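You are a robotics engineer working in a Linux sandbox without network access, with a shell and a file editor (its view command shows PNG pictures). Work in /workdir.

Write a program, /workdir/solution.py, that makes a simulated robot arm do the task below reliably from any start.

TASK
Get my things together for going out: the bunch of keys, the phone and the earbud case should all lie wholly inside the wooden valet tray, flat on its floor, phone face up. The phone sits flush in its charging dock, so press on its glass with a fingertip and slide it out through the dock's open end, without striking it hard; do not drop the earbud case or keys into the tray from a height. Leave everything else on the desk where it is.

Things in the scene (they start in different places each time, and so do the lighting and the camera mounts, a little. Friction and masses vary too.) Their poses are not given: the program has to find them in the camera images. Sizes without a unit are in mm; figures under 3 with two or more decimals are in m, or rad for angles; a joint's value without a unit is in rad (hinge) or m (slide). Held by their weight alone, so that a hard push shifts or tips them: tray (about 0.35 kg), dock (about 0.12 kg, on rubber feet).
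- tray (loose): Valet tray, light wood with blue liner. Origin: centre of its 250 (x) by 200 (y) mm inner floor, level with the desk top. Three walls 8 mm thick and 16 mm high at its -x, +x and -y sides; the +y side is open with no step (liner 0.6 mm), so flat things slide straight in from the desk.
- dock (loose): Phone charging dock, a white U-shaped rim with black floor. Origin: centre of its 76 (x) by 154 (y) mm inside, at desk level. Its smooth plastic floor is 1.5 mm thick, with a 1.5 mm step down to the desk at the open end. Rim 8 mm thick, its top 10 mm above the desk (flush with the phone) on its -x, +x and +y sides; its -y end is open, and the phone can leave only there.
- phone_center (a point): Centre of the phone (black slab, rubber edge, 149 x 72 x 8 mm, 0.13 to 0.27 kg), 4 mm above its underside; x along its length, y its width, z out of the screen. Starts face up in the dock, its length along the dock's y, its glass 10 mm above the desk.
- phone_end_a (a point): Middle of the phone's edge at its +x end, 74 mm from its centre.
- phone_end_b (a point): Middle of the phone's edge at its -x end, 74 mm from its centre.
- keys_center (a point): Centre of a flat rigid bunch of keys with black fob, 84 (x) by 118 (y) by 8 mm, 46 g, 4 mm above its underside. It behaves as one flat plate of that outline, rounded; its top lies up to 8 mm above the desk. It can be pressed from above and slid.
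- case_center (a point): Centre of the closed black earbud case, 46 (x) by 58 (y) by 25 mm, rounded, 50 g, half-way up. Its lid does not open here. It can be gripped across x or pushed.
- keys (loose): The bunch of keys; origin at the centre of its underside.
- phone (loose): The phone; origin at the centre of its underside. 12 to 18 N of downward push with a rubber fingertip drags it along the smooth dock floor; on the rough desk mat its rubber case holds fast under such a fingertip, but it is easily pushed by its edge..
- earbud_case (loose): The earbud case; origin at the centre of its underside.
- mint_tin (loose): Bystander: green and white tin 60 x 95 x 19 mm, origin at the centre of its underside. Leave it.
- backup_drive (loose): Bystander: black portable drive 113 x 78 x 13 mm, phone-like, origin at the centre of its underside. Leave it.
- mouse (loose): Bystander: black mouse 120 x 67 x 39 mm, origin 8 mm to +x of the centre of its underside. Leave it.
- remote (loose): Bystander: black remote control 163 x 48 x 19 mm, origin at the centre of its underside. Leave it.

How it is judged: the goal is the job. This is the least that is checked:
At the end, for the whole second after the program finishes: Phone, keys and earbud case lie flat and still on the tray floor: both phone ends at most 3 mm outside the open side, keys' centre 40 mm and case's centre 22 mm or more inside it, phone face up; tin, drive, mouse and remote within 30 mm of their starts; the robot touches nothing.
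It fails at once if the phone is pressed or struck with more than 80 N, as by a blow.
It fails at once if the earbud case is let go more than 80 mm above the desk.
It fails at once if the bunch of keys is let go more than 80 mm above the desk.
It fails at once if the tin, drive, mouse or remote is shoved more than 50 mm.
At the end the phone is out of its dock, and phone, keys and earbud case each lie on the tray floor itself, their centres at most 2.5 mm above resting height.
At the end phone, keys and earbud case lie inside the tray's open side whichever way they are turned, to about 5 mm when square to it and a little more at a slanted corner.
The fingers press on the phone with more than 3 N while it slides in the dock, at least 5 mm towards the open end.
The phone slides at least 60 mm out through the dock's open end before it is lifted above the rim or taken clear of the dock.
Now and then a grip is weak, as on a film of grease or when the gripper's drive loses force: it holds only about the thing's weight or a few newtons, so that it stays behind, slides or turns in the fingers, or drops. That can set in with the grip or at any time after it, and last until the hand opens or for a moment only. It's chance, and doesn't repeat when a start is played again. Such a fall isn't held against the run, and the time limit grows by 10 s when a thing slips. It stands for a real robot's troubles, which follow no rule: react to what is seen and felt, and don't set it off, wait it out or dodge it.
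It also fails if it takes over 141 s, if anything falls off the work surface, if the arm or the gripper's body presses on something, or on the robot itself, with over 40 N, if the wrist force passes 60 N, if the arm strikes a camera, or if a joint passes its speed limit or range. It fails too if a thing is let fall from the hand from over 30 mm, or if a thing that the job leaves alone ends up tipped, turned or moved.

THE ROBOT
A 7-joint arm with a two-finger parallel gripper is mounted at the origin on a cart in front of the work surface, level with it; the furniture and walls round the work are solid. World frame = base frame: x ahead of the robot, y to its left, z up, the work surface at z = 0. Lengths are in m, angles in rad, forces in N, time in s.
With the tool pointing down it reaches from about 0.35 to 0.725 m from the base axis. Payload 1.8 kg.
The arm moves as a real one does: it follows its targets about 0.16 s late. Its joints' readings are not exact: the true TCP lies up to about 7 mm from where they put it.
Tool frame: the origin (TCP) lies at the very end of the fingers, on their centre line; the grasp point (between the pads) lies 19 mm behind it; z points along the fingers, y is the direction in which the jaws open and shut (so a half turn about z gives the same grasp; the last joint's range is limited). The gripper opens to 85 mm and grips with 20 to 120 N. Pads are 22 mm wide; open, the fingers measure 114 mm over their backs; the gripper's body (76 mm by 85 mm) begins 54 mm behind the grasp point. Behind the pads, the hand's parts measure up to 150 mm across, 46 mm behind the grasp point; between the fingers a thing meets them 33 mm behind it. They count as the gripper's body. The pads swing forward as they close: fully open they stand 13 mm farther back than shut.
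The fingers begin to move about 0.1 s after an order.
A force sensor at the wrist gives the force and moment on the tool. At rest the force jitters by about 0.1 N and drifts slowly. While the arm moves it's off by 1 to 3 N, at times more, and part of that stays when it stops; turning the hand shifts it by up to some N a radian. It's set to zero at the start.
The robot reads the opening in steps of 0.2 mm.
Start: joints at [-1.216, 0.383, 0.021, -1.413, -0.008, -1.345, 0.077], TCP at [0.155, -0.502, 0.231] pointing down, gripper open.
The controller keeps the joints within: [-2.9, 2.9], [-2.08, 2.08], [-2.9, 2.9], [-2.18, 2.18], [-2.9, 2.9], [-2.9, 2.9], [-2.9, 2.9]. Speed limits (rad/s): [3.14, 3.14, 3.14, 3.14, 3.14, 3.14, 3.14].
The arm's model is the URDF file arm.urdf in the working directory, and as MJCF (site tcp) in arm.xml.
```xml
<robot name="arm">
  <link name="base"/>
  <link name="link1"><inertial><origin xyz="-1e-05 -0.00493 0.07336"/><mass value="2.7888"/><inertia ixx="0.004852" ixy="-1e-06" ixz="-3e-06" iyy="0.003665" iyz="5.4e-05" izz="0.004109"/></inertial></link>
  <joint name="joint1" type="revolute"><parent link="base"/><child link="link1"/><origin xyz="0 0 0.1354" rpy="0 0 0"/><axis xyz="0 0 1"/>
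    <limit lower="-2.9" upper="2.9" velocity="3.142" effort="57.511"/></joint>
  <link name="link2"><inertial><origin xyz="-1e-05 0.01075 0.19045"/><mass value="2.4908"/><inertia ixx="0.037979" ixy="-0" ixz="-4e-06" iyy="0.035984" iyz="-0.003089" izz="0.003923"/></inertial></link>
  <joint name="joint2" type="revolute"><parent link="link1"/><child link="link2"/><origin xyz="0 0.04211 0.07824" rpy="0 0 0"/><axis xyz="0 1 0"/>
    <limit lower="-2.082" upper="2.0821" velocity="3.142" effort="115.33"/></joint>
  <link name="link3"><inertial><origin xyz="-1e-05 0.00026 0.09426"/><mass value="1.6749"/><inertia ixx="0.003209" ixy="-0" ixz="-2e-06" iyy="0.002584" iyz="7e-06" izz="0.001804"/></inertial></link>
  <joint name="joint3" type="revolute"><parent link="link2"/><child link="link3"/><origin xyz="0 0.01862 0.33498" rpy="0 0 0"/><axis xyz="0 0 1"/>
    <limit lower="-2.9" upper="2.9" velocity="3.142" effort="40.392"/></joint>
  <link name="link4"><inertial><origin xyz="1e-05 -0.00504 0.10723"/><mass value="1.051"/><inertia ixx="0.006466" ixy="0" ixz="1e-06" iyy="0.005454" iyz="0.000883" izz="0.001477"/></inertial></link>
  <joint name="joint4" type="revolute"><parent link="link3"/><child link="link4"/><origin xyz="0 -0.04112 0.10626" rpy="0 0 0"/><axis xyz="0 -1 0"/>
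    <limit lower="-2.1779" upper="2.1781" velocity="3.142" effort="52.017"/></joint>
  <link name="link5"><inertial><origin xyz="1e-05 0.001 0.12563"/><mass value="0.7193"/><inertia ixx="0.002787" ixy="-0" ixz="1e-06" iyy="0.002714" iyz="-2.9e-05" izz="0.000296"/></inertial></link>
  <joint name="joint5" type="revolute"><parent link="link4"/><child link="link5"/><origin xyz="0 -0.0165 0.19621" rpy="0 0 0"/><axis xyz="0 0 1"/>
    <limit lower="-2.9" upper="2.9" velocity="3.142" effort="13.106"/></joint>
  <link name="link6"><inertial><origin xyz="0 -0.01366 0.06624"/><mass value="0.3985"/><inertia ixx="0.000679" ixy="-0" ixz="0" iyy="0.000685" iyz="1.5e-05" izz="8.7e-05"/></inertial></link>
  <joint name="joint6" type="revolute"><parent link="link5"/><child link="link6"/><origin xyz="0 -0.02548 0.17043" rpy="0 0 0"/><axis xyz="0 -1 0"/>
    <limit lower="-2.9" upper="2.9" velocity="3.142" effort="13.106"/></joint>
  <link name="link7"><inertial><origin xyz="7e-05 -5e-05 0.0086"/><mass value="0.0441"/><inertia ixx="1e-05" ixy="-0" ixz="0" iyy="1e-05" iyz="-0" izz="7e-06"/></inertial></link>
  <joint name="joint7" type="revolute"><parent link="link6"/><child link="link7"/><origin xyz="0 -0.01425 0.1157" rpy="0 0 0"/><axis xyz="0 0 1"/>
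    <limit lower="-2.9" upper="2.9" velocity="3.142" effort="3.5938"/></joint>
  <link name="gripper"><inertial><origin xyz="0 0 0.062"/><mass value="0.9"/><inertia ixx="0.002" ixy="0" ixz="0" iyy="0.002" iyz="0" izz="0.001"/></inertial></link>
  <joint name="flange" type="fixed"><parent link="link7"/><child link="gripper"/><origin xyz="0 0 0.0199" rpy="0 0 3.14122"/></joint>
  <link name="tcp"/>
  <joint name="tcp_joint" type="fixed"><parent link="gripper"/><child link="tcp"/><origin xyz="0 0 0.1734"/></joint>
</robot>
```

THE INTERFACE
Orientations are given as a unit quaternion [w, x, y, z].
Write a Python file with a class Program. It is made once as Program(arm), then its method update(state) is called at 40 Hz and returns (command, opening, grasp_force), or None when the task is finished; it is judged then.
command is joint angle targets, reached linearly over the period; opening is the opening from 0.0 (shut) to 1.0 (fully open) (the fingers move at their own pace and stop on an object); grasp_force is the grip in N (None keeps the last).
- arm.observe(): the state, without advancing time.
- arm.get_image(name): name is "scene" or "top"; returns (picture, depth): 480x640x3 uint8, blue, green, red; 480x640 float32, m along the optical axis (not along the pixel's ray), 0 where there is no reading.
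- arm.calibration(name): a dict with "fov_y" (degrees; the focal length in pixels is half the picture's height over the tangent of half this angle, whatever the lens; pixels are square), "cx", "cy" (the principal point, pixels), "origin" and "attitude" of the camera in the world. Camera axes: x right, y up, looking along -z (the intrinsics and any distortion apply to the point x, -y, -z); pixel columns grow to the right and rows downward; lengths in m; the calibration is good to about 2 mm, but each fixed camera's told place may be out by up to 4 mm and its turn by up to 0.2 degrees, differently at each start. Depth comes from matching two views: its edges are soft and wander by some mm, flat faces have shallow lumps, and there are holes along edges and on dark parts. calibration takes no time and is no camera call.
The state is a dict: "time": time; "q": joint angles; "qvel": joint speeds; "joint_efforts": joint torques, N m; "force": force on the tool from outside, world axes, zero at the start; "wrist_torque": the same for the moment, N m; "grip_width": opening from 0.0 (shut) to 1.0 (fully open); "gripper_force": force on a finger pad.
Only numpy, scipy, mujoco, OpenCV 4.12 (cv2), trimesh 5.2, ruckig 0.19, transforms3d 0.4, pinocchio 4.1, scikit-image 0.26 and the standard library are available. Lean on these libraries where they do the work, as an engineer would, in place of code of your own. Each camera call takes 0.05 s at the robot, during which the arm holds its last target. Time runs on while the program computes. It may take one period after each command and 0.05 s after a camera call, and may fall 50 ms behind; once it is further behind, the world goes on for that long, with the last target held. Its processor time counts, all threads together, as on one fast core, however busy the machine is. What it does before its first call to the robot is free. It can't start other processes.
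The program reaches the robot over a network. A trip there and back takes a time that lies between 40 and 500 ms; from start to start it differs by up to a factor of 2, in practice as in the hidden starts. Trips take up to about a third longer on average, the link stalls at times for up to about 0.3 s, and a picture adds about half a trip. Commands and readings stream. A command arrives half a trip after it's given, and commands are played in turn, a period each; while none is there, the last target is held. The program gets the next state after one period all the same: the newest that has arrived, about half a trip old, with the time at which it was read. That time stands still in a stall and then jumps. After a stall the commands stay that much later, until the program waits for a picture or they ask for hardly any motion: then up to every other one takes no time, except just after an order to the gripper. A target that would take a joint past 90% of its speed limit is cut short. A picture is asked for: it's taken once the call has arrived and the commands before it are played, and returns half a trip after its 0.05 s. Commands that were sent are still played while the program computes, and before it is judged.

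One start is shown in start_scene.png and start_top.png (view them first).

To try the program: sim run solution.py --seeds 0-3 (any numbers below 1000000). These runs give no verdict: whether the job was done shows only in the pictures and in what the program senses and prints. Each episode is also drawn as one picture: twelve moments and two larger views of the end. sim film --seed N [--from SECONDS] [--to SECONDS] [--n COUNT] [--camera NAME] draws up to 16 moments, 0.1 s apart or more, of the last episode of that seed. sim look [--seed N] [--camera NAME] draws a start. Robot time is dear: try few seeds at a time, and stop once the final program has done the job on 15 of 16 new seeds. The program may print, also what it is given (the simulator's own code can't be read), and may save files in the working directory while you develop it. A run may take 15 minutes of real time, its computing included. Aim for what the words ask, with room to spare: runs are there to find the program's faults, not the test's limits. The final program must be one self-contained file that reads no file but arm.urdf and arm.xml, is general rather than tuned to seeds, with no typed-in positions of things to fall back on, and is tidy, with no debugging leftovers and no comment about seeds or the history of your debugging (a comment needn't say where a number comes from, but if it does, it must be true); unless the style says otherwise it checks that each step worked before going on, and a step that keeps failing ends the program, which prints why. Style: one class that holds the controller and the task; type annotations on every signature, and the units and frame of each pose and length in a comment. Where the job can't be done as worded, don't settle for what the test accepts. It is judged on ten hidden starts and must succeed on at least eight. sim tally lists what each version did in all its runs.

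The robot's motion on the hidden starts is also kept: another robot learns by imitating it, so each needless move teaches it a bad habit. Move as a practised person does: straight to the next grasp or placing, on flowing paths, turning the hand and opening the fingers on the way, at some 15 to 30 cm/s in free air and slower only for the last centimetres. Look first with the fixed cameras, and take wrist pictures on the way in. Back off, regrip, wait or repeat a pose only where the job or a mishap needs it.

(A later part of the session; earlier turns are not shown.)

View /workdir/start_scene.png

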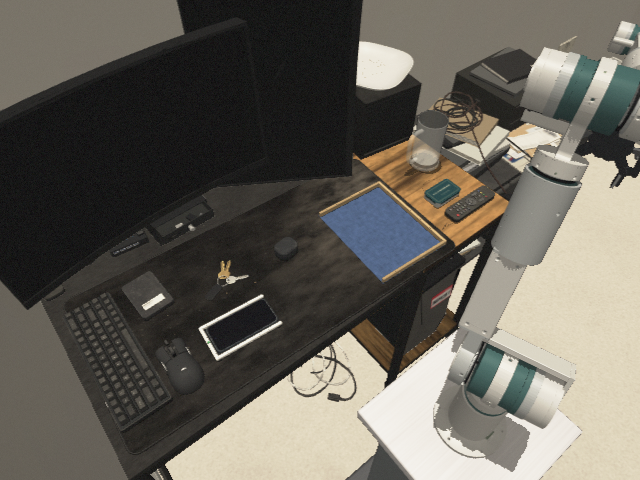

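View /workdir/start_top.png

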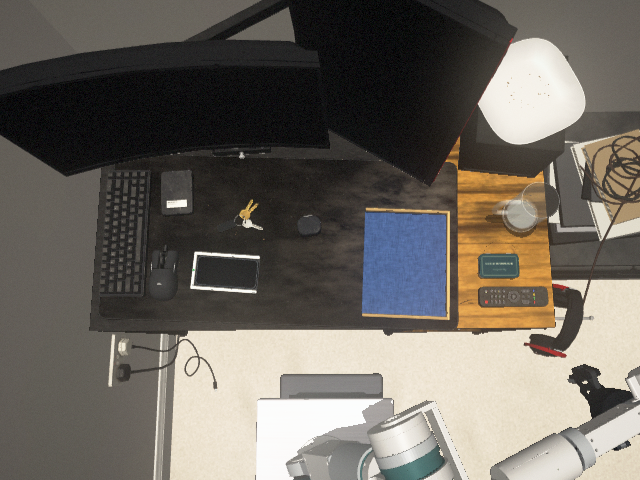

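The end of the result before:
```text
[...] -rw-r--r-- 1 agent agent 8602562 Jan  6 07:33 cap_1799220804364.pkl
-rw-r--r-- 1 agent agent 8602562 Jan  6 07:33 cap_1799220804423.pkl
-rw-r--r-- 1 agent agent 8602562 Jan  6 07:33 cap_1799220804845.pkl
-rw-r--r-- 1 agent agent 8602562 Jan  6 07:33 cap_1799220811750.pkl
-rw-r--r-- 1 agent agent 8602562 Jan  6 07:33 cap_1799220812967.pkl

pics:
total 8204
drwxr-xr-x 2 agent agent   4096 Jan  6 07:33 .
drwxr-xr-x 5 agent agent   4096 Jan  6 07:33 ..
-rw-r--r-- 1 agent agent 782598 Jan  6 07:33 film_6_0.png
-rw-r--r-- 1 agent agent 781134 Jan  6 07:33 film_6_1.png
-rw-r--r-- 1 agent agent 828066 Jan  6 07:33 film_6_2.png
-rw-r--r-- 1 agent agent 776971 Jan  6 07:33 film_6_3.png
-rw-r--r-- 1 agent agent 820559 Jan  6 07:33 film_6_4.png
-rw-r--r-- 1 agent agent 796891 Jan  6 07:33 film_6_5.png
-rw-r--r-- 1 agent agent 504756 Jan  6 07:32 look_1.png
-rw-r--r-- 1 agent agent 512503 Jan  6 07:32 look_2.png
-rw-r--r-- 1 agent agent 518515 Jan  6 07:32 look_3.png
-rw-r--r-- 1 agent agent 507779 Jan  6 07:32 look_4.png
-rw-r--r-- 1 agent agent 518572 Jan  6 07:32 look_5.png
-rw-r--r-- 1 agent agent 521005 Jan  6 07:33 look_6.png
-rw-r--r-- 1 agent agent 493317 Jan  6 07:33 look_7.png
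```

```bash
cd /workdir; cat > dev/common.py <<'E'
import numpy as np, cv2, pickle, glob
from scipy.spatial.transform import Rotation as Rot
def cam(c):
    f=240/np.tan(np.radians(c['fov_y'])/2); R=Rot.from_quat(c['attitude'],scalar_first=True).as_matrix()@np.diag([1,-1,-1])
    return f,c['cx'],c['cy'],R,np.array(c['origin'])
def cloud(c,D):
    f,cx,cy,R,o=cam(c); v,u=np.mgrid[:480,:640]
    P=np.stack([(u-cx)/f*D,(v-cy)/f*D,D],-1)@R.T+o; P[D==0]=np.nan
    return P
def ortho(c,im,z,x0=.28,x1=.80,y0=-.55,y1=.55,res=.001,interp=cv2.INTER_CUBIC):
    f,cx,cy,R,o=cam(c)
    X,Y=np.meshgrid(np.arange(x1,x0,-res),np.arange(y1,y0,-res),indexing='ij')
    P=(np.stack([X,Y,X*0+z],-1)-o)@R
    return cv2.remap(im,(P[...,0]/P[...,2]*f+cx).astype('f4'),(P[...,1]/P[...,2]*f+cy).astype('f4'),interp)
E
cat > dev/v1.py <<'E'
from common import *
fs=sorted(glob.glob('data/cap*'))
d=pickle.load(open(fs[0],'rb'))
rows=[]
for c in ('top','scene'):
    im,D=d[c][0]; P=cloud(d[c+'_cal'],D)
    o=ortho(d[c+'_cal'],im,0.005); o=(255*(o/255.)**.6).astype('u1')
    Z=ortho(d[c+'_cal'],P[...,2].astype('f4'),0.005,interp=cv2.INTER_NEAREST)
    z=cv2.applyColorMap(np.clip((np.nan_to_num(Z)+.01)/.045*255,0,255).astype('u1'),cv2.COLORMAP_TURBO); z[np.isnan(Z)]=0
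    rows.append(np.hstack([o,z]))
cv2.imwrite('/tmp/m.png',np.vstack(rows))
E
python dev/v1.py
```

View /tmp/m.png

View /workdir/pics/film_6_0.png

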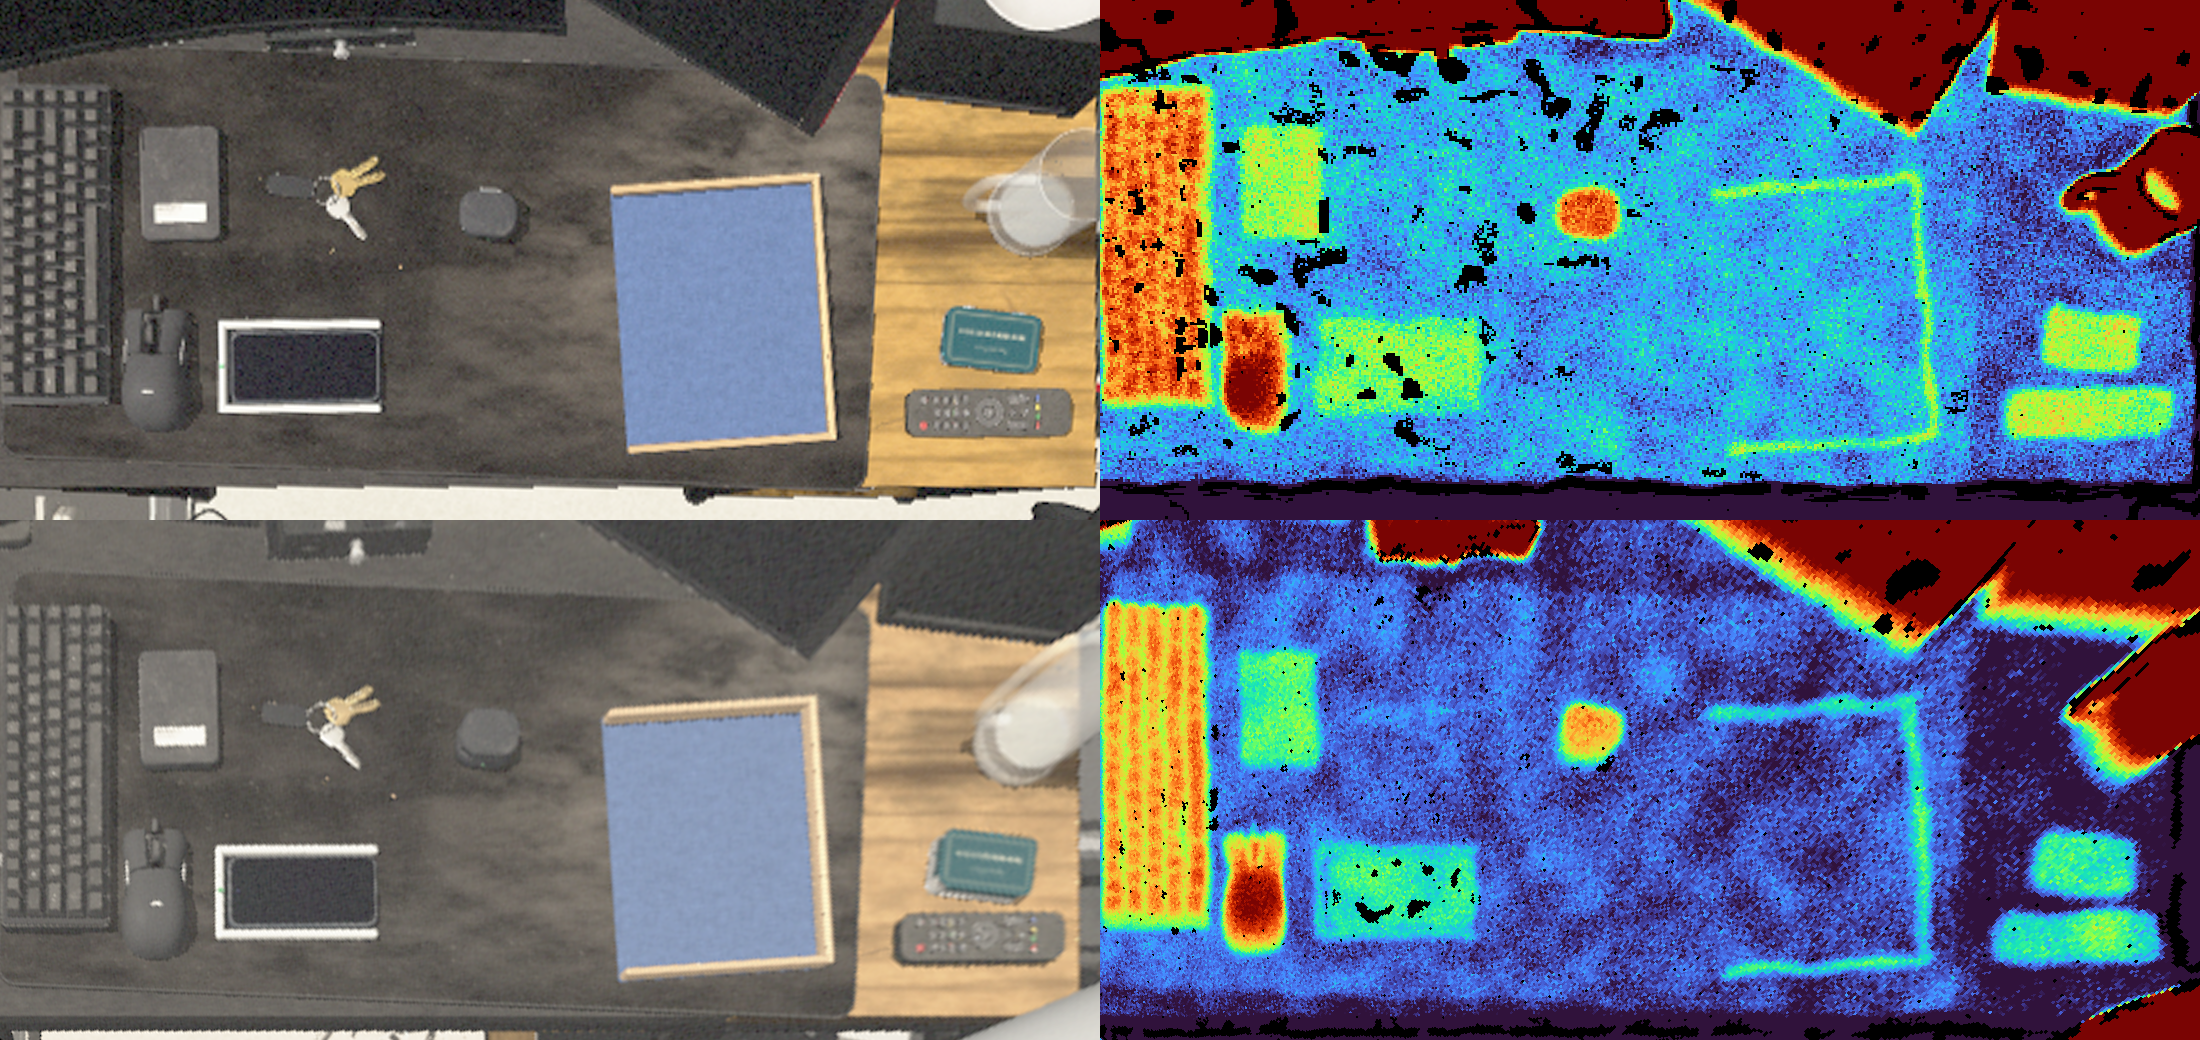

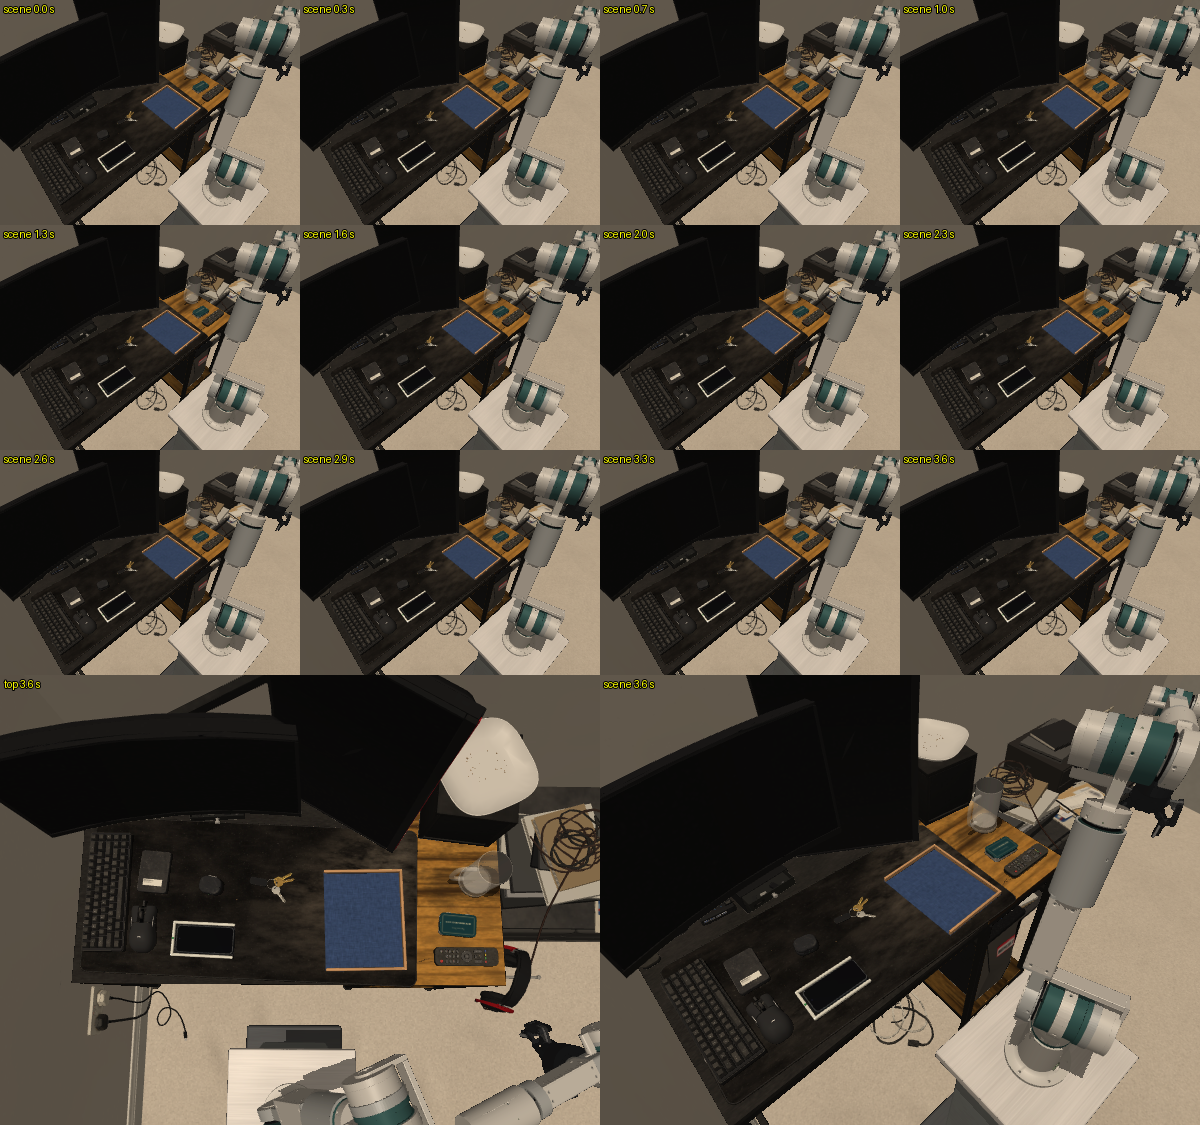

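```bash
cd /workdir; cat > dev/v2.py <<'E'
from common import *
fs=sorted(glob.glob('data/cap*'))
rows=[]
for f in fs:
    d=pickle.load(open(f,'rb')); r=[]
    for c in ('top','scene'):
        im,D=d[c][0]
        o=ortho(d[c+'_cal'],im,0.008,x0=.53,x1=.69,y0=-.06,y1=.32,res=.0004); o=(255*(o/255.)**.55).astype('u1'); r.append(o)
    rows.append(np.hstack(r))
cv2.imwrite('/tmp/m.png',np.vstack(rows[:4]))
d=pickle.load(open(fs[0],'rb'))
H=np.zeros((500,800))-1
for c in ('top','scene'):
    P=cloud(d[c+'_cal'],d[c][0][1]).reshape(-1,3); P=P[np.isfinite(P[:,0])]
    i=((1.0-P[:,0])/.002).astype(int); j=((.8-P[:,1])/.002).astype(int); k=(i>=0)&(i<500)&(j>=0)&(j<800)
    np.maximum.at(H,(i[k],j[k]),P[k,2])
z=cv2.applyColorMap(np.clip(H/.7*255,0,255).astype('u1'),cv2.COLORMAP_TURBO); z[H<-.05]=0
z=cv2.resize(z,None,fx=2,fy=2,interpolation=0)
for x in np.arange(0,1,.1): cv2.line(z,(0,int((1-x)*1000)),(1600,int((1-x)*1000)),(255,255,255),1); cv2.putText(z,f'{x:.1f}',(0,int((1-x)*1000)),0,.5,(255,255,255))
for y in np.arange(-.7,.8,.1): cv2.line(z,(int((.8-y)*1000),0),(int((.8-y)*1000),1000),(255,255,255),1); cv2.putText(z,f'{y:.1f}',(int((.8-y)*1000),15),0,.5,(255,255,255))
cv2.imwrite('/tmp/h.png',z)
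import mujoco
m=mujoco.MjModel.from_xml_path('arm.xml'); dd=mujoco.MjData(m)
for q in ([-1.216, 0.383, 0.021, -1.413, -0.008, -1.345, 0.077],[-1.21353525,  0.38332237,  0.02569533, -1.41726986,  0.00386646,-1.34227609,  0.07365331]):
    dd.qpos[:]=q; mujoco.mj_kinematics(m,dd); print(dd.site_xpos[0],dd.site_xmat[0].reshape(3,3).round(4)); 
print(dd.xpos)
E
python dev/v2.py
```

View /tmp/m.png

View /tmp/h.png

```text
[ 0.15499743 -0.50178333  0.23161443] [[ 2.950e-01 -9.555e-01  3.000e-04]
 [-9.555e-01 -2.950e-01 -6.000e-04]
 [ 7.000e-04 -1.000e-04 -1.000e+00]]
[ 0.16146576 -0.49877183  0.22933271] [[ 0.3022 -0.9532  0.012 ]
 [-0.9533 -0.3021  0.0061]
 [-0.0021 -0.0133 -0.9999]]
[[ 0.          0.          0.        ]
 [ 0.          0.          0.1354    ]
 [ 0.0394511   0.01472627  0.21364   ]
 [ 0.10070834 -0.09613528  0.52430956]
 [ 0.07643812 -0.14866081  0.62246284]
 [ 0.13258185 -0.33198846  0.57763575]
 [ 0.17099387 -0.4953536   0.53849544]
 [ 0.15914925 -0.49994146  0.42261529]
 [ 0.15938773 -0.49982105  0.40271709]]
```

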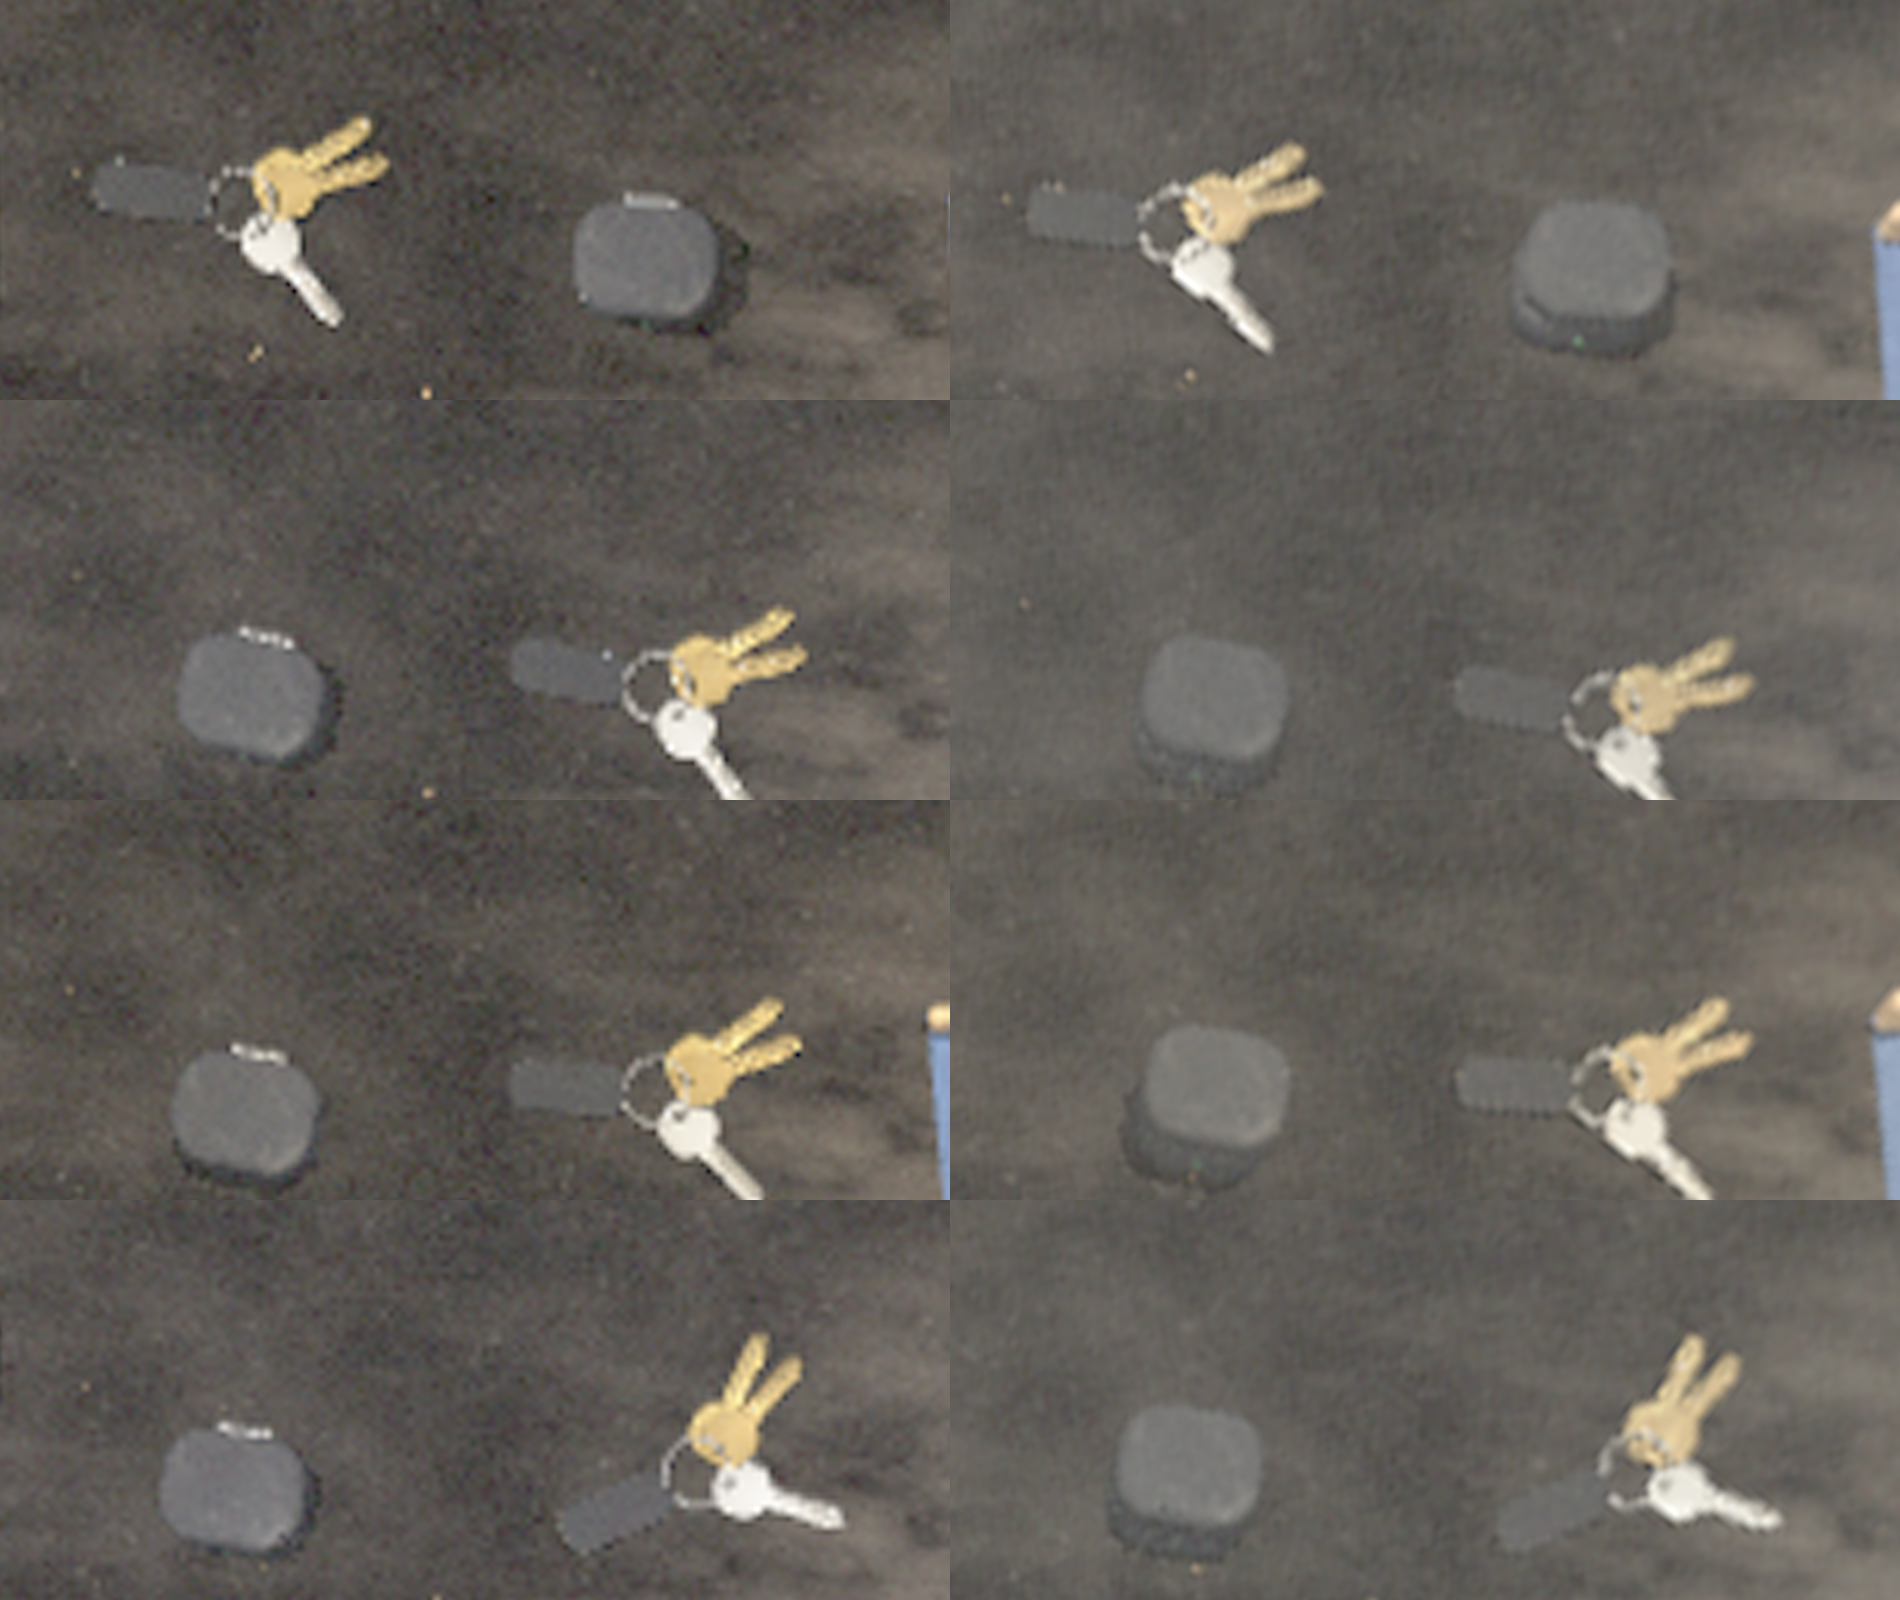

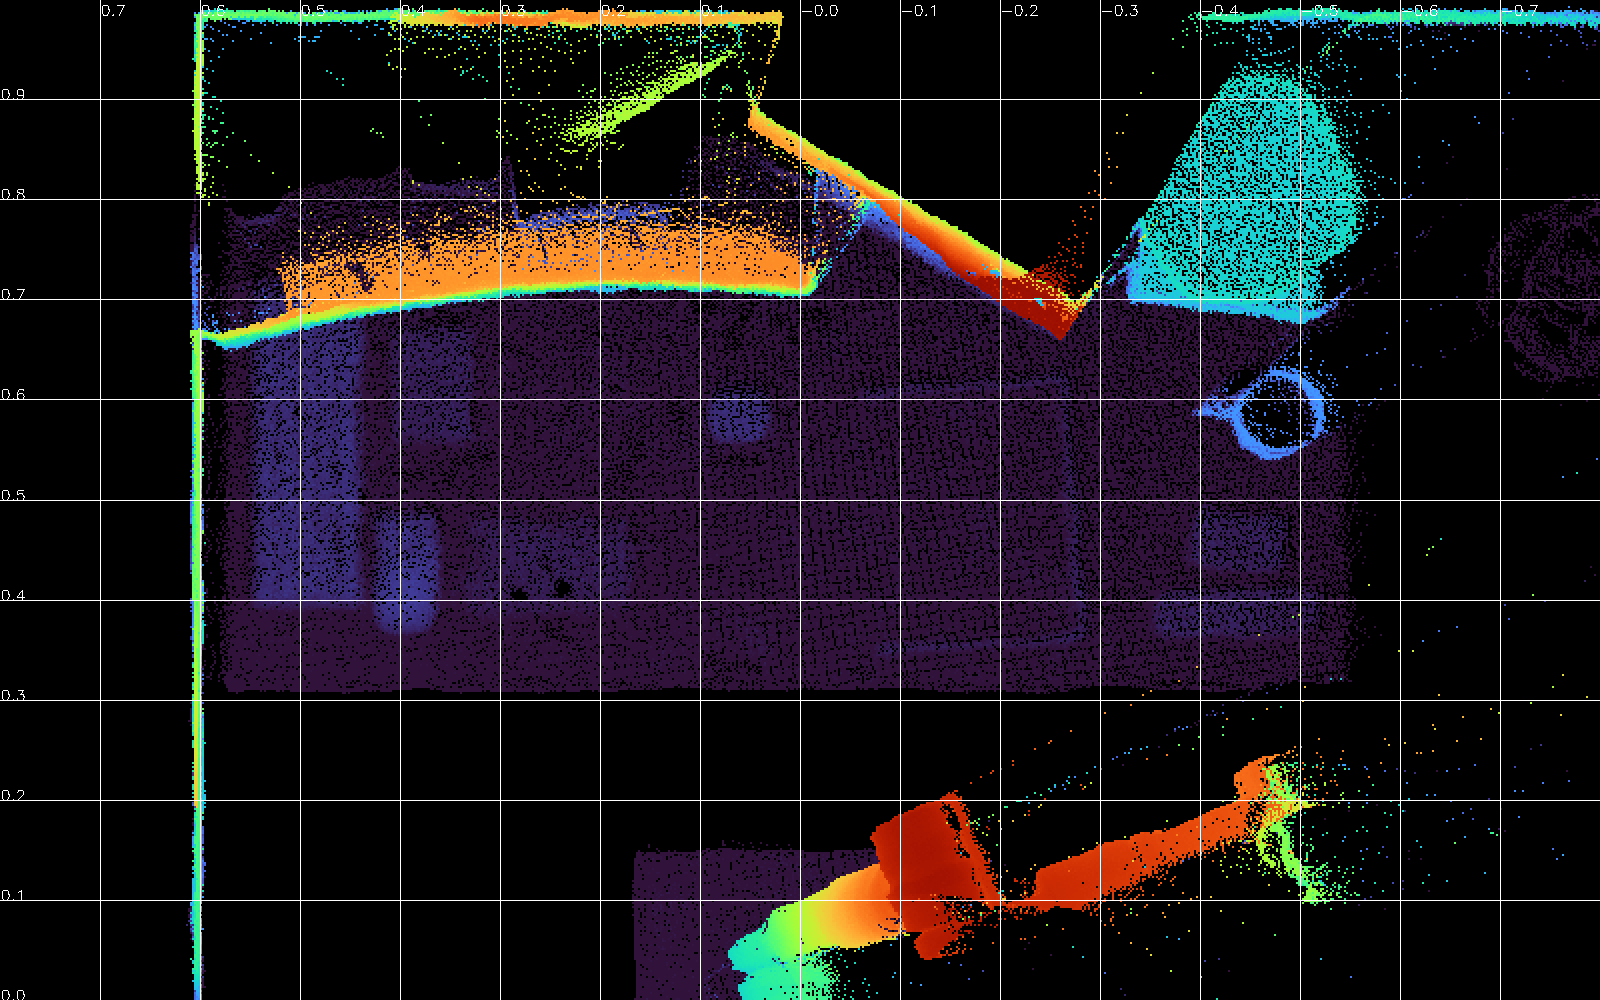

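```bash
cd /workdir; cat > dev/v3.py <<'E'
from common import *
fs=sorted(glob.glob('data/cap*'))
for f in fs:
    d=pickle.load(open(f,'rb'))
    for c in ('top','scene'):
        im,D=d[c][0]; P=cloud(d[c+'_cal'],D); P2=cloud(d[c+'_cal'],d[c][1][1])
        k=(P[...,0]>.33)&(P[...,0]<.68)&(abs(P[...,1]-.03)<.3)&(abs(P[...,2])<.012)
        A=np.c_[P[k][:,:2]-[.5,0],np.ones(k.sum())]; co=np.linalg.lstsq(A,P[k][:,2],rcond=None)[0]
        o=ortho(d[c+'_cal'],im,0.0)
        def col(x,y): i=int((.8-x)*1000); j=int((.55-y)*1000); return np.median(o[i-8:i+8,j-8:j+8].reshape(-1,3),0)
        print(c,(co*1000).round(1),'sd',(np.std(P[k][:,2]-A@co)*1000).round(1),'tempor',(np.nanstd((P-P2)[k][:,2])*707).round(1),'liner',col(.49,-.17),'mat',col(.42,.05),col(.52,.2),'phone',col(.43,.24))
d=pickle.load(open(fs[1],'rb'))
r=[]
for c in ('top','scene'):
    o=ortho(d[c+'_cal'],d[c][0][0],0.01,x0=.35,x1=.51,y0=.12,y1=.36,res=.0003); r.append((255*(o/255.)**.55).astype('u1'))
cv2.imwrite('/tmp/m.png',np.hstack(r))
E
python dev/v3.py
```

View /tmp/m.png

```text
top [0.6 2.1 0.7] sd 3.9 tempor 3.0 liner [160. 105.  80.] mat [39. 45. 50.] [23. 25. 28.] phone [21.  18.  17.5]
scene [-3.7  6.4 -4.8] sd 4.1 tempor 2.0 liner [154. 114.  93.] mat [54. 61. 66.] [34. 37. 40.] phone [32.  28.5 30. ]
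top [-0.5  0.9  3. ] sd 3.4 tempor 2.9 liner [139.  96.  73.] mat [43. 48. 53.] [26. 26. 29.] phone [24. 22. 21.]
scene [-8.1  5.6  0.3] sd 3.5 tempor 2.0 liner [120.  93.  79.] mat [51. 56. 61.] [35. 38. 40.] phone [38. 40. 40.]
top [-3.5  2.3 -2.2] sd 4.0 tempor 2.9 liner [163. 116.  89.] mat [45. 52. 59.] [23. 26. 29.] phone [23. 20. 19.]
scene [-4.   4.5 -2. ] sd 3.8 tempor 2.1 liner [150. 120. 100.] mat [50. 58. 64.] [32. 36. 38.] phone [32. 31. 31.]
top [-4.8 -1.4  1.4] sd 3.7 tempor 3.0 liner [158. 103.  78.] mat [44. 49. 54.] [26. 27. 31.] phone [27. 23. 23.]
scene [-1.6 -1.5  3.5] sd 2.8 tempor 2.1 liner [142. 106.  87.] mat [50. 56. 60.] [33. 36. 38.] phone [32. 30. 30.]
top [-8.3  3.  -3.9] sd 4.1 tempor 2.9 liner [174. 121.  90.] mat [48. 55. 61.] [25. 27. 29.] phone [23. 18. 19.]
scene [-4.   0.9  2.8] sd 2.9 tempor 2.1 liner [141. 110.  92.] mat [51. 56. 62.] [33. 37. 39.] phone [35. 34. 35.]
top [-2.9  0.1  2.2] sd 3.6 tempor 3.0 liner [178. 118.  94.] mat [45. 52. 59.] [23. 26. 28.] phone [24. 20. 21.]
scene [-1.5  1.  -0.3] sd 3.7 tempor 2.1 liner [150. 112.  96.] mat [47.  54.5 60. ] [30. 34. 36.] phone [29. 28. 28.]
```

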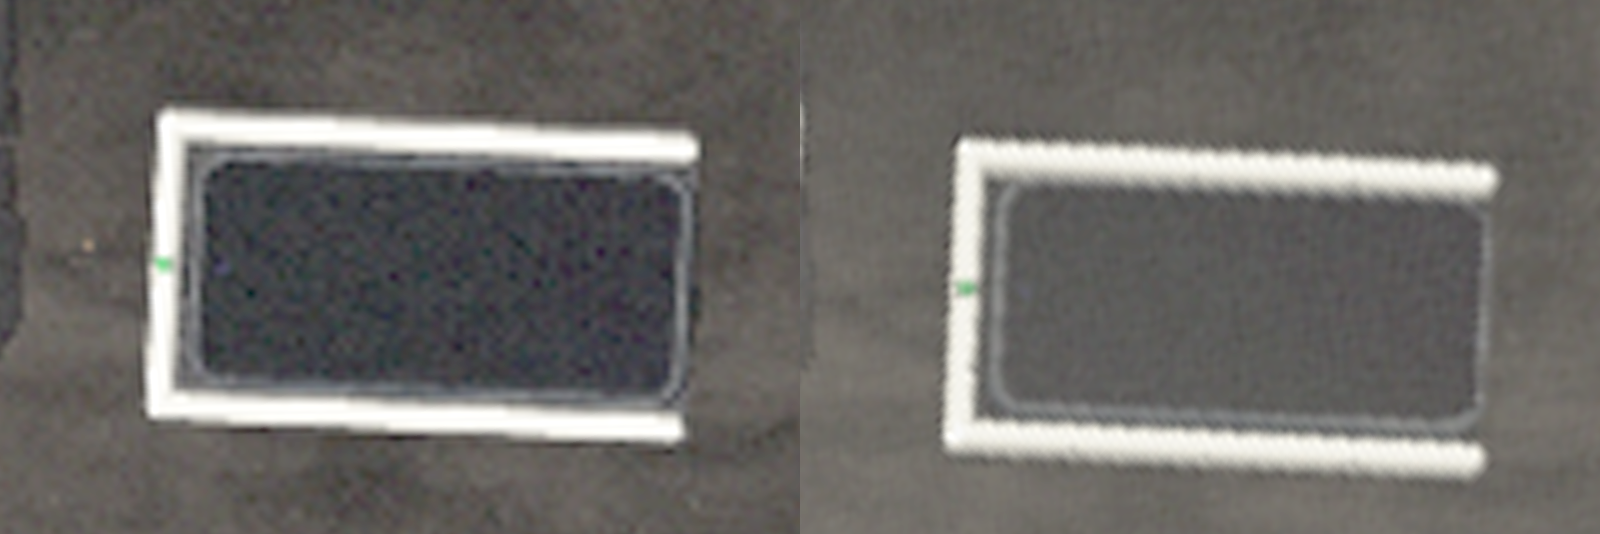

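```bash
cd /workdir; cat > dev/core.py <<'E'
from collections.abc import Callable, Generator, Iterable
from typing import Any

import cv2
import mujoco
import numpy as np
from scipy.optimize import minimize
from scipy.spatial.transform import Rotation

Array = np.ndarray
View = dict[str, Any]
Model = list[tuple[str, Array, Array, float]]
Motion = Generator[None, None, Any]
DT = 0.025

TRAY = np.array([0.250, 0.200])
DOCK = np.array([0.076, 0.154])
PHONE = np.array([0.072, 0.149])
KEYS = np.array([0.084, 0.118])
CASE = np.array([0.046, 0.058])


def turn(yaw: float) -> Array:
    return np.array([[np.cos(yaw), -np.sin(yaw)], [np.sin(yaw), np.cos(yaw)]])

def to_world(frame: Array, points: Any) -> Array:
    return np.asarray(points) @ turn(frame[2]).T + frame[:2]

def to_frame(frame: Array, points: Any) -> Array:
    return (np.asarray(points) - frame[:2]) @ turn(frame[2])

def box_distance(points: Array, size: Array, radius: float = 0.0) -> Array:
    d = np.abs(points) - size / 2 + radius
    return np.linalg.norm(np.maximum(d, 0), axis=-1) + np.minimum(d.max(axis=-1), 0) - radius

def stroke_distance(points: Array, a: Any, b: Any, radius: float) -> Array:
    a, along = np.asarray(a), np.subtract(b, a)
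    share = np.clip((points - a) @ along / max(along @ along, 1e-12), 0, 1)
    return np.linalg.norm(points - a - share[:, None] * along, axis=1) - radius

def make_models() -> dict[str, Model]:
    grid = np.mgrid[-0.141:0.142:0.002, -0.141:0.142:0.002].reshape(2, -1).T

    def term(feature, distance, z, inner, outer, weight=1.0, keep=True):
        chosen = np.flatnonzero((distance > -inner) & (distance < outer) & keep)
        chosen = np.random.default_rng(0).permutation(chosen)[:900]
        points = np.c_[grid[chosen], np.full(len(chosen), z)]
        return feature, points, np.clip(0.5 - distance[chosen] / 0.004, 0, 1), weight

    floor = box_distance(grid, TRAY)
    wall = np.maximum(box_distance(grid + [0, 0.004], TRAY + [0.016, 0.008]), -box_distance(grid - [0, 0.05], TRAY + [0, 0.1]))
    rim = np.maximum(box_distance(grid - [0, 0.004], DOCK + [0.016, 0.008]), -box_distance(grid + [0, 0.05], DOCK + [0, 0.1]))
    head = (0.0154, -0.0174)
    brass = np.min([stroke_distance(grid, head, head, 0.013),
                    stroke_distance(grid, head, (0.038, -0.048), 0.004),
                    stroke_distance(grid, head, (0.023, -0.055), 0.004)], axis=0)
    head = (-0.0094, -0.0114)
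    steel = np.minimum(stroke_distance(grid, head, head, 0.012), stroke_distance(grid, head, (-0.038, -0.036), 0.004))
    case = box_distance(grid, CASE, 0.016)
    phone = box_distance(grid, PHONE, 0.010)
    return {
        "tray": [term("blue", floor, 0.002, 0.008, 0.008), term("yellow", wall, 0.014, 0.004, 0.007)],
        "dock": [term("white", rim, 0.009, 0.004, 0.007)],
        "keys": [term("yellow", brass, 0.004, 0.013, 0.006), term("white", steel, 0.003, 0.012, 0.006, keep=brass > 0.002)],
        "case": [term("tall", case, 0.022, 0.025, 0.012)],
        "phone": [term("raised", phone, 0.008, 0.015, 0.010), term("dull", phone, 0.006, 0.008, 0.006)],
    }

def make_view(picture: Array, depth: Array, calibration: dict) -> View:
    focal = picture.shape[0] / 2 / np.tan(np.radians(calibration["fov_y"]) / 2)
    lens = np.array([[focal, 0, calibration["cx"]], [0, focal, calibration["cy"]], [0, 0, 1]])
    axes = Rotation.from_quat(calibration["attitude"], scalar_first=True).as_matrix() * [1, -1, -1]
    origin = np.asarray(calibration["origin"])
    rows, columns = np.indices(depth.shape, dtype=np.float32)
    rays = cv2.transform(cv2.merge([columns, rows, np.ones_like(rows)]), axes @ np.linalg.inv(lens))
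    cloud = rays * depth[..., None] + origin.astype(np.float32)
    x, y, z = cv2.split(cloud)
    read = depth > 0
    desk = read & (np.abs(z) < 0.012) & (x > 0.3) & (np.hypot(x, y) < 0.7)
    height = z - np.median(z[desk])
    blue, green, red = cv2.split(picture.astype(np.float32))
    liner = np.clip(((blue - red) / (blue + red + 20) - 0.06) / 0.10, 0, 1)
    hidden = cv2.dilate((read & (height > 0.05)).astype(np.uint8), np.ones((5, 5), np.uint8)) > 0
    colours = {"blue": liner, "dull": 1 - liner,
               "yellow": np.clip((red - blue - 20) / 60, 0, 1),
               "white": np.clip((np.minimum(blue, red) - 80) / 80, 0, 1) * (1 - liner) * np.clip((70 - red + blue) / 30, 0, 1)}
    view = {name: np.where(hidden, np.nan, f).astype(np.float32) for name, f in colours.items()}
    height = np.where(read & ~hidden, height, np.nan).astype(np.float32)
    view.update(height=height, tall=np.clip(height / 0.022, -.2, 1), raised=np.clip(height / 0.008, -.5, 1.5), cloud=cloud,
                projection=lens @ np.c_[axes.T, -axes.T @ origin])
    return view

def sample(view: View, feature: str, points: Array) -> Array:
    pixels = cv2.perspectiveTransform(np.atleast_2d(points).reshape(-1, points.shape[-2], 3).astype(np.float32), view["projection"])
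    return cv2.remap(view[feature], pixels, None, cv2.INTER_LINEAR, borderValue=np.nan)

def misfit(view: View, model: Model, poses: Array) -> Array:
    poses = np.atleast_2d(poses)
    cos, sin = np.cos(poses[:, 2:]), np.sin(poses[:, 2:])
    total = 0.0
    for feature, points, wanted, weight in model:
        x, y, z = points.T
        placed = np.stack([poses[:, :1] + cos * x - sin * y, poses[:, 1:2] + sin * x + cos * y, z + 0 * cos], axis=-1)
        error = (sample(view, feature, placed) - wanted) ** 2
        total += np.nan_to_num(error, nan=0.25).mean(axis=1)
    return total / len(model)

def fit(view: View, model: Model, guesses: Array) -> tuple[Array, float]:
    start = guesses[np.argmin(misfit(view, model, guesses))]
    simplex = start + np.vstack([np.zeros(3), np.diag([0.005, 0.005, 0.1])])
    best = minimize(lambda pose: misfit(view, model, pose)[0], start, method="Nelder-Mead",
                    options={"initial_simplex": simplex, "xatol": 1e-3, "fatol": 1e-4})
    return best.x, best.fun

def blobs(view: View, feature: str, z: float, least: float, most: float) -> Array:
    step = 0.002
    x, y = np.mgrid[0.28:0.76:step, -0.6:0.6:step]
    value = sample(view, feature, np.dstack([x, y, np.full_like(x, z)]))
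    known = np.isfinite(value).astype(np.float32)
    mask = cv2.blur(np.nan_to_num(value), (3, 3)) > 0.55 * cv2.blur(known, (3, 3)) + 1e-3
    outlines, _ = cv2.findContours(mask.astype(np.uint8), cv2.RETR_LIST, cv2.CHAIN_APPROX_SIMPLE)
    found = []
    for outline in outlines:
        (column, row), sides, _ = cv2.minAreaRect(outline)
        if least < max(sides) * step < most:
            found.append([x[0, 0] + row * step, y[0, 0] + column * step])
    return np.reshape(found, (-1, 2))

SEARCH = {"tray": ("blue", 0.0, 0.2, 0.3, (0, 0)), "dock": ("white", 0.01, 0.14, 0.19, (0, 0.004)),
          "keys": ("yellow", 0.004, 0.02, 0.07, (0.02, -0.03)), "case": ("tall", 0.022, 0.035, 0.09, (0, 0))}

def search(view, name, models):
    feature, z, least, most, offset = SEARCH[name]
    guesses = np.array([[*(c - turn(a) @ offset), a] for c in blobs(view, feature, z, least, most) for a in np.radians(np.arange(-180, 180, 10))])
    return fit(view, models[name], guesses)
E
cat > dev/t1.py <<'E'
from common import *
from core import *
import time
M=make_models(); np.set_printoptions(precision=1,suppress=True,linewidth=200)
for f in sorted(glob.glob('data/cap*')):
    d=pickle.load(open(f,'rb')); print()
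    t=time.process_time(); V=[make_view(*d[c][i],d[c+'_cal']) for c in ('top','scene') for i in (0,1)]; t1=time.process_time()
    for n in SEARCH:
        print(n,end=' ')
        for v in V:
            p,e=search(v,n,M); print(p*[1000,1000,57.3],round(e,3),end=' | ')
        print()
    print((t1-t)/4,(time.process_time()-t1)/4)
E
python dev/t1.py
```

```text

tray [ 485.9 -167.9    3.8] 0.013 | [ 486.  -167.8    3.8] 0.013 | [ 478.8 -160.5    3.8] 0.089 | [ 478.8 -160.4    3.7] 0.089 | 
dock [433.6 246.    0.1] 0.008 | [433.6 246.    0.2] 0.008 | [426.5 250.7   0.1] 0.01 | [426.5 250.7   0.1] 0.01 | 
keys [602.8 224.1  -0.7] 0.032 | [602.7 224.3  -0.6] 0.032 | [595.3 229.2  -1.3] 0.029 | [595.3 229.2  -1.3] 0.029 | 
case [ 582.7   61.4 -184.4] 0.049 | [ 581.2   61.6 -179.5] 0.05 | [ 577.9   66.2 -182.3] 0.072 | [ 576.2   67.9 -181.6] 0.051 | 
0.03139966275 0.07513021725000002

tray [ 481.9 -181.7    0.8] 0.015 | [ 481.8 -181.6    0.8] 0.016 | [ 472.6 -180.4    1. ] 0.063 | [ 472.5 -180.5    1. ] 0.064 | 
dock [427.  229.9  -2.6] 0.009 | [427.  229.9  -2.7] 0.01 | [418.3 229.8  -2.7] 0.01 | [418.3 229.9  -2.7] 0.01 | 
keys [569.   57.2  -3.7] 0.032 | [569.1  57.3  -3.7] 0.032 | [559.4  57.6  -3.7] 0.033 | [559.4  57.6  -3.7] 0.033 | 
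case [568.3 218.8 168.7] 0.042 | [569.4 219.2 168.6] 0.049 | [561.3 218.  163.6] 0.035 | [561.2 218.6 161.5] 0.041 | 
0.023600567250000037 0.07157182474999996

tray [ 482.6 -161.5 -174.8] 0.074 | [ 482.6 -161.6 -174.9] 0.074 | [ 485.3 -162.7    5.2] 0.089 | [ 485.3 -162.2 -174.8] 0.127 | 
dock [420.4 235.   -0.8] 0.009 | [420.4 235.   -0.9] 0.009 | [422.9 232.8  -0.8] 0.006 | [422.8 232.7  -0.9] 0.006 | 
keys [567.2  56.9   3.2] 0.035 | [567.3  56.9   3.1] 0.035 | [569.9  55.4   3.3] 0.034 | [570.   55.4   3.3] 0.034 | 
case [562.1 219.1  -0.7] 0.031 | [561.5 218.9 168.7] 0.052 | [565.  216.7   1.9] 0.056 | [563.6 217.6 -11.2] 0.042 | 
0.016741127000000022 0.06849449825000004

tray [ 468.8 -198.5    1. ] 0.013 | [ 468.9 -198.6    1. ] 0.013 | [ 471.3 -195.7    0.9] 0.069 | [ 471.3 -195.7    0.9] 0.069 | 
dock [413.5 228.1  -3.1] 0.01 | [413.5 228.1  -3.1] 0.01 | [414.9 231.8  -2.9] 0.008 | [414.9 231.7  -2.9] 0.008 | 
keys [576.   37.1  32.3] 0.027 | [576.   37.1  32.3] 0.027 | [578.4  40.6  32.1] 0.03 | [578.3  40.4  32.2] 0.031 | 
case [571.  222.   -4.8] 0.033 | [569.2 221.4  -7.5] 0.025 | [572.7 229.5 168.1] 0.036 | [574.4 227.3 172.2] 0.048 | 
0.018290868249999925 0.0831396095000001

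tray [ 497.5 -183.2  175.1] 0.073 | [ 497.4 -183.2  175.1] 0.073 | [ 502.4 -183.8   -4.5] 0.063 | [ 502.5 -183.9   -4.5] 0.063 | 
dock [430.9 228.6  -3. ] 0.01 | [430.9 228.6  -3. ] 0.01 | [432.2 229.4  -2.8] 0.007 | [432.2 229.4  -2.8] 0.007 | 
keys [569.9  52.9  -1.7] 0.031 | [569.9  52.8  -1.8] 0.03 | [572.9  53.5  -1.6] 0.033 | [572.7  53.6  -1.2] 0.033 | 
case [ 599.5  239.  -180. ] 0.035 | [ 598.1  240.3 -174.7] 0.041 | [ 598.   245.6 -181.1] 0.043 | [ 598.5  245.5 -180.7] 0.038 | 
0.018728063750000024 0.09317562174999994

tray [ 492.7 -172.     2.3] 0.015 | [ 492.7 -172.     2.4] 0.015 | [ 498.1 -171.8    2.6] 0.053 | [ 498.1 -171.8    2.6] 0.053 | 
dock [443.3 228.8  -0.5] 0.01 | [443.4 228.8  -0.5] 0.01 | [446.2 230.8   0. ] 0.007 | [446.2 230.8   0. ] 0.008 | 
keys [574.2  42.1  30.1] 0.028 | [574.3  42.1  30.1] 0.028 | [578.5  43.9  30.4] 0.031 | [578.2  43.8  30.6] 0.031 | 
case [ 571.6  242.6 -170.4] 0.05 | [571.5 243.   21.2] 0.059 | [575.5 244.9  23.7] 0.04 | [575.7 245.6  26.2] 0.043 | 
0.019979498250000005 0.08029060799999999
```

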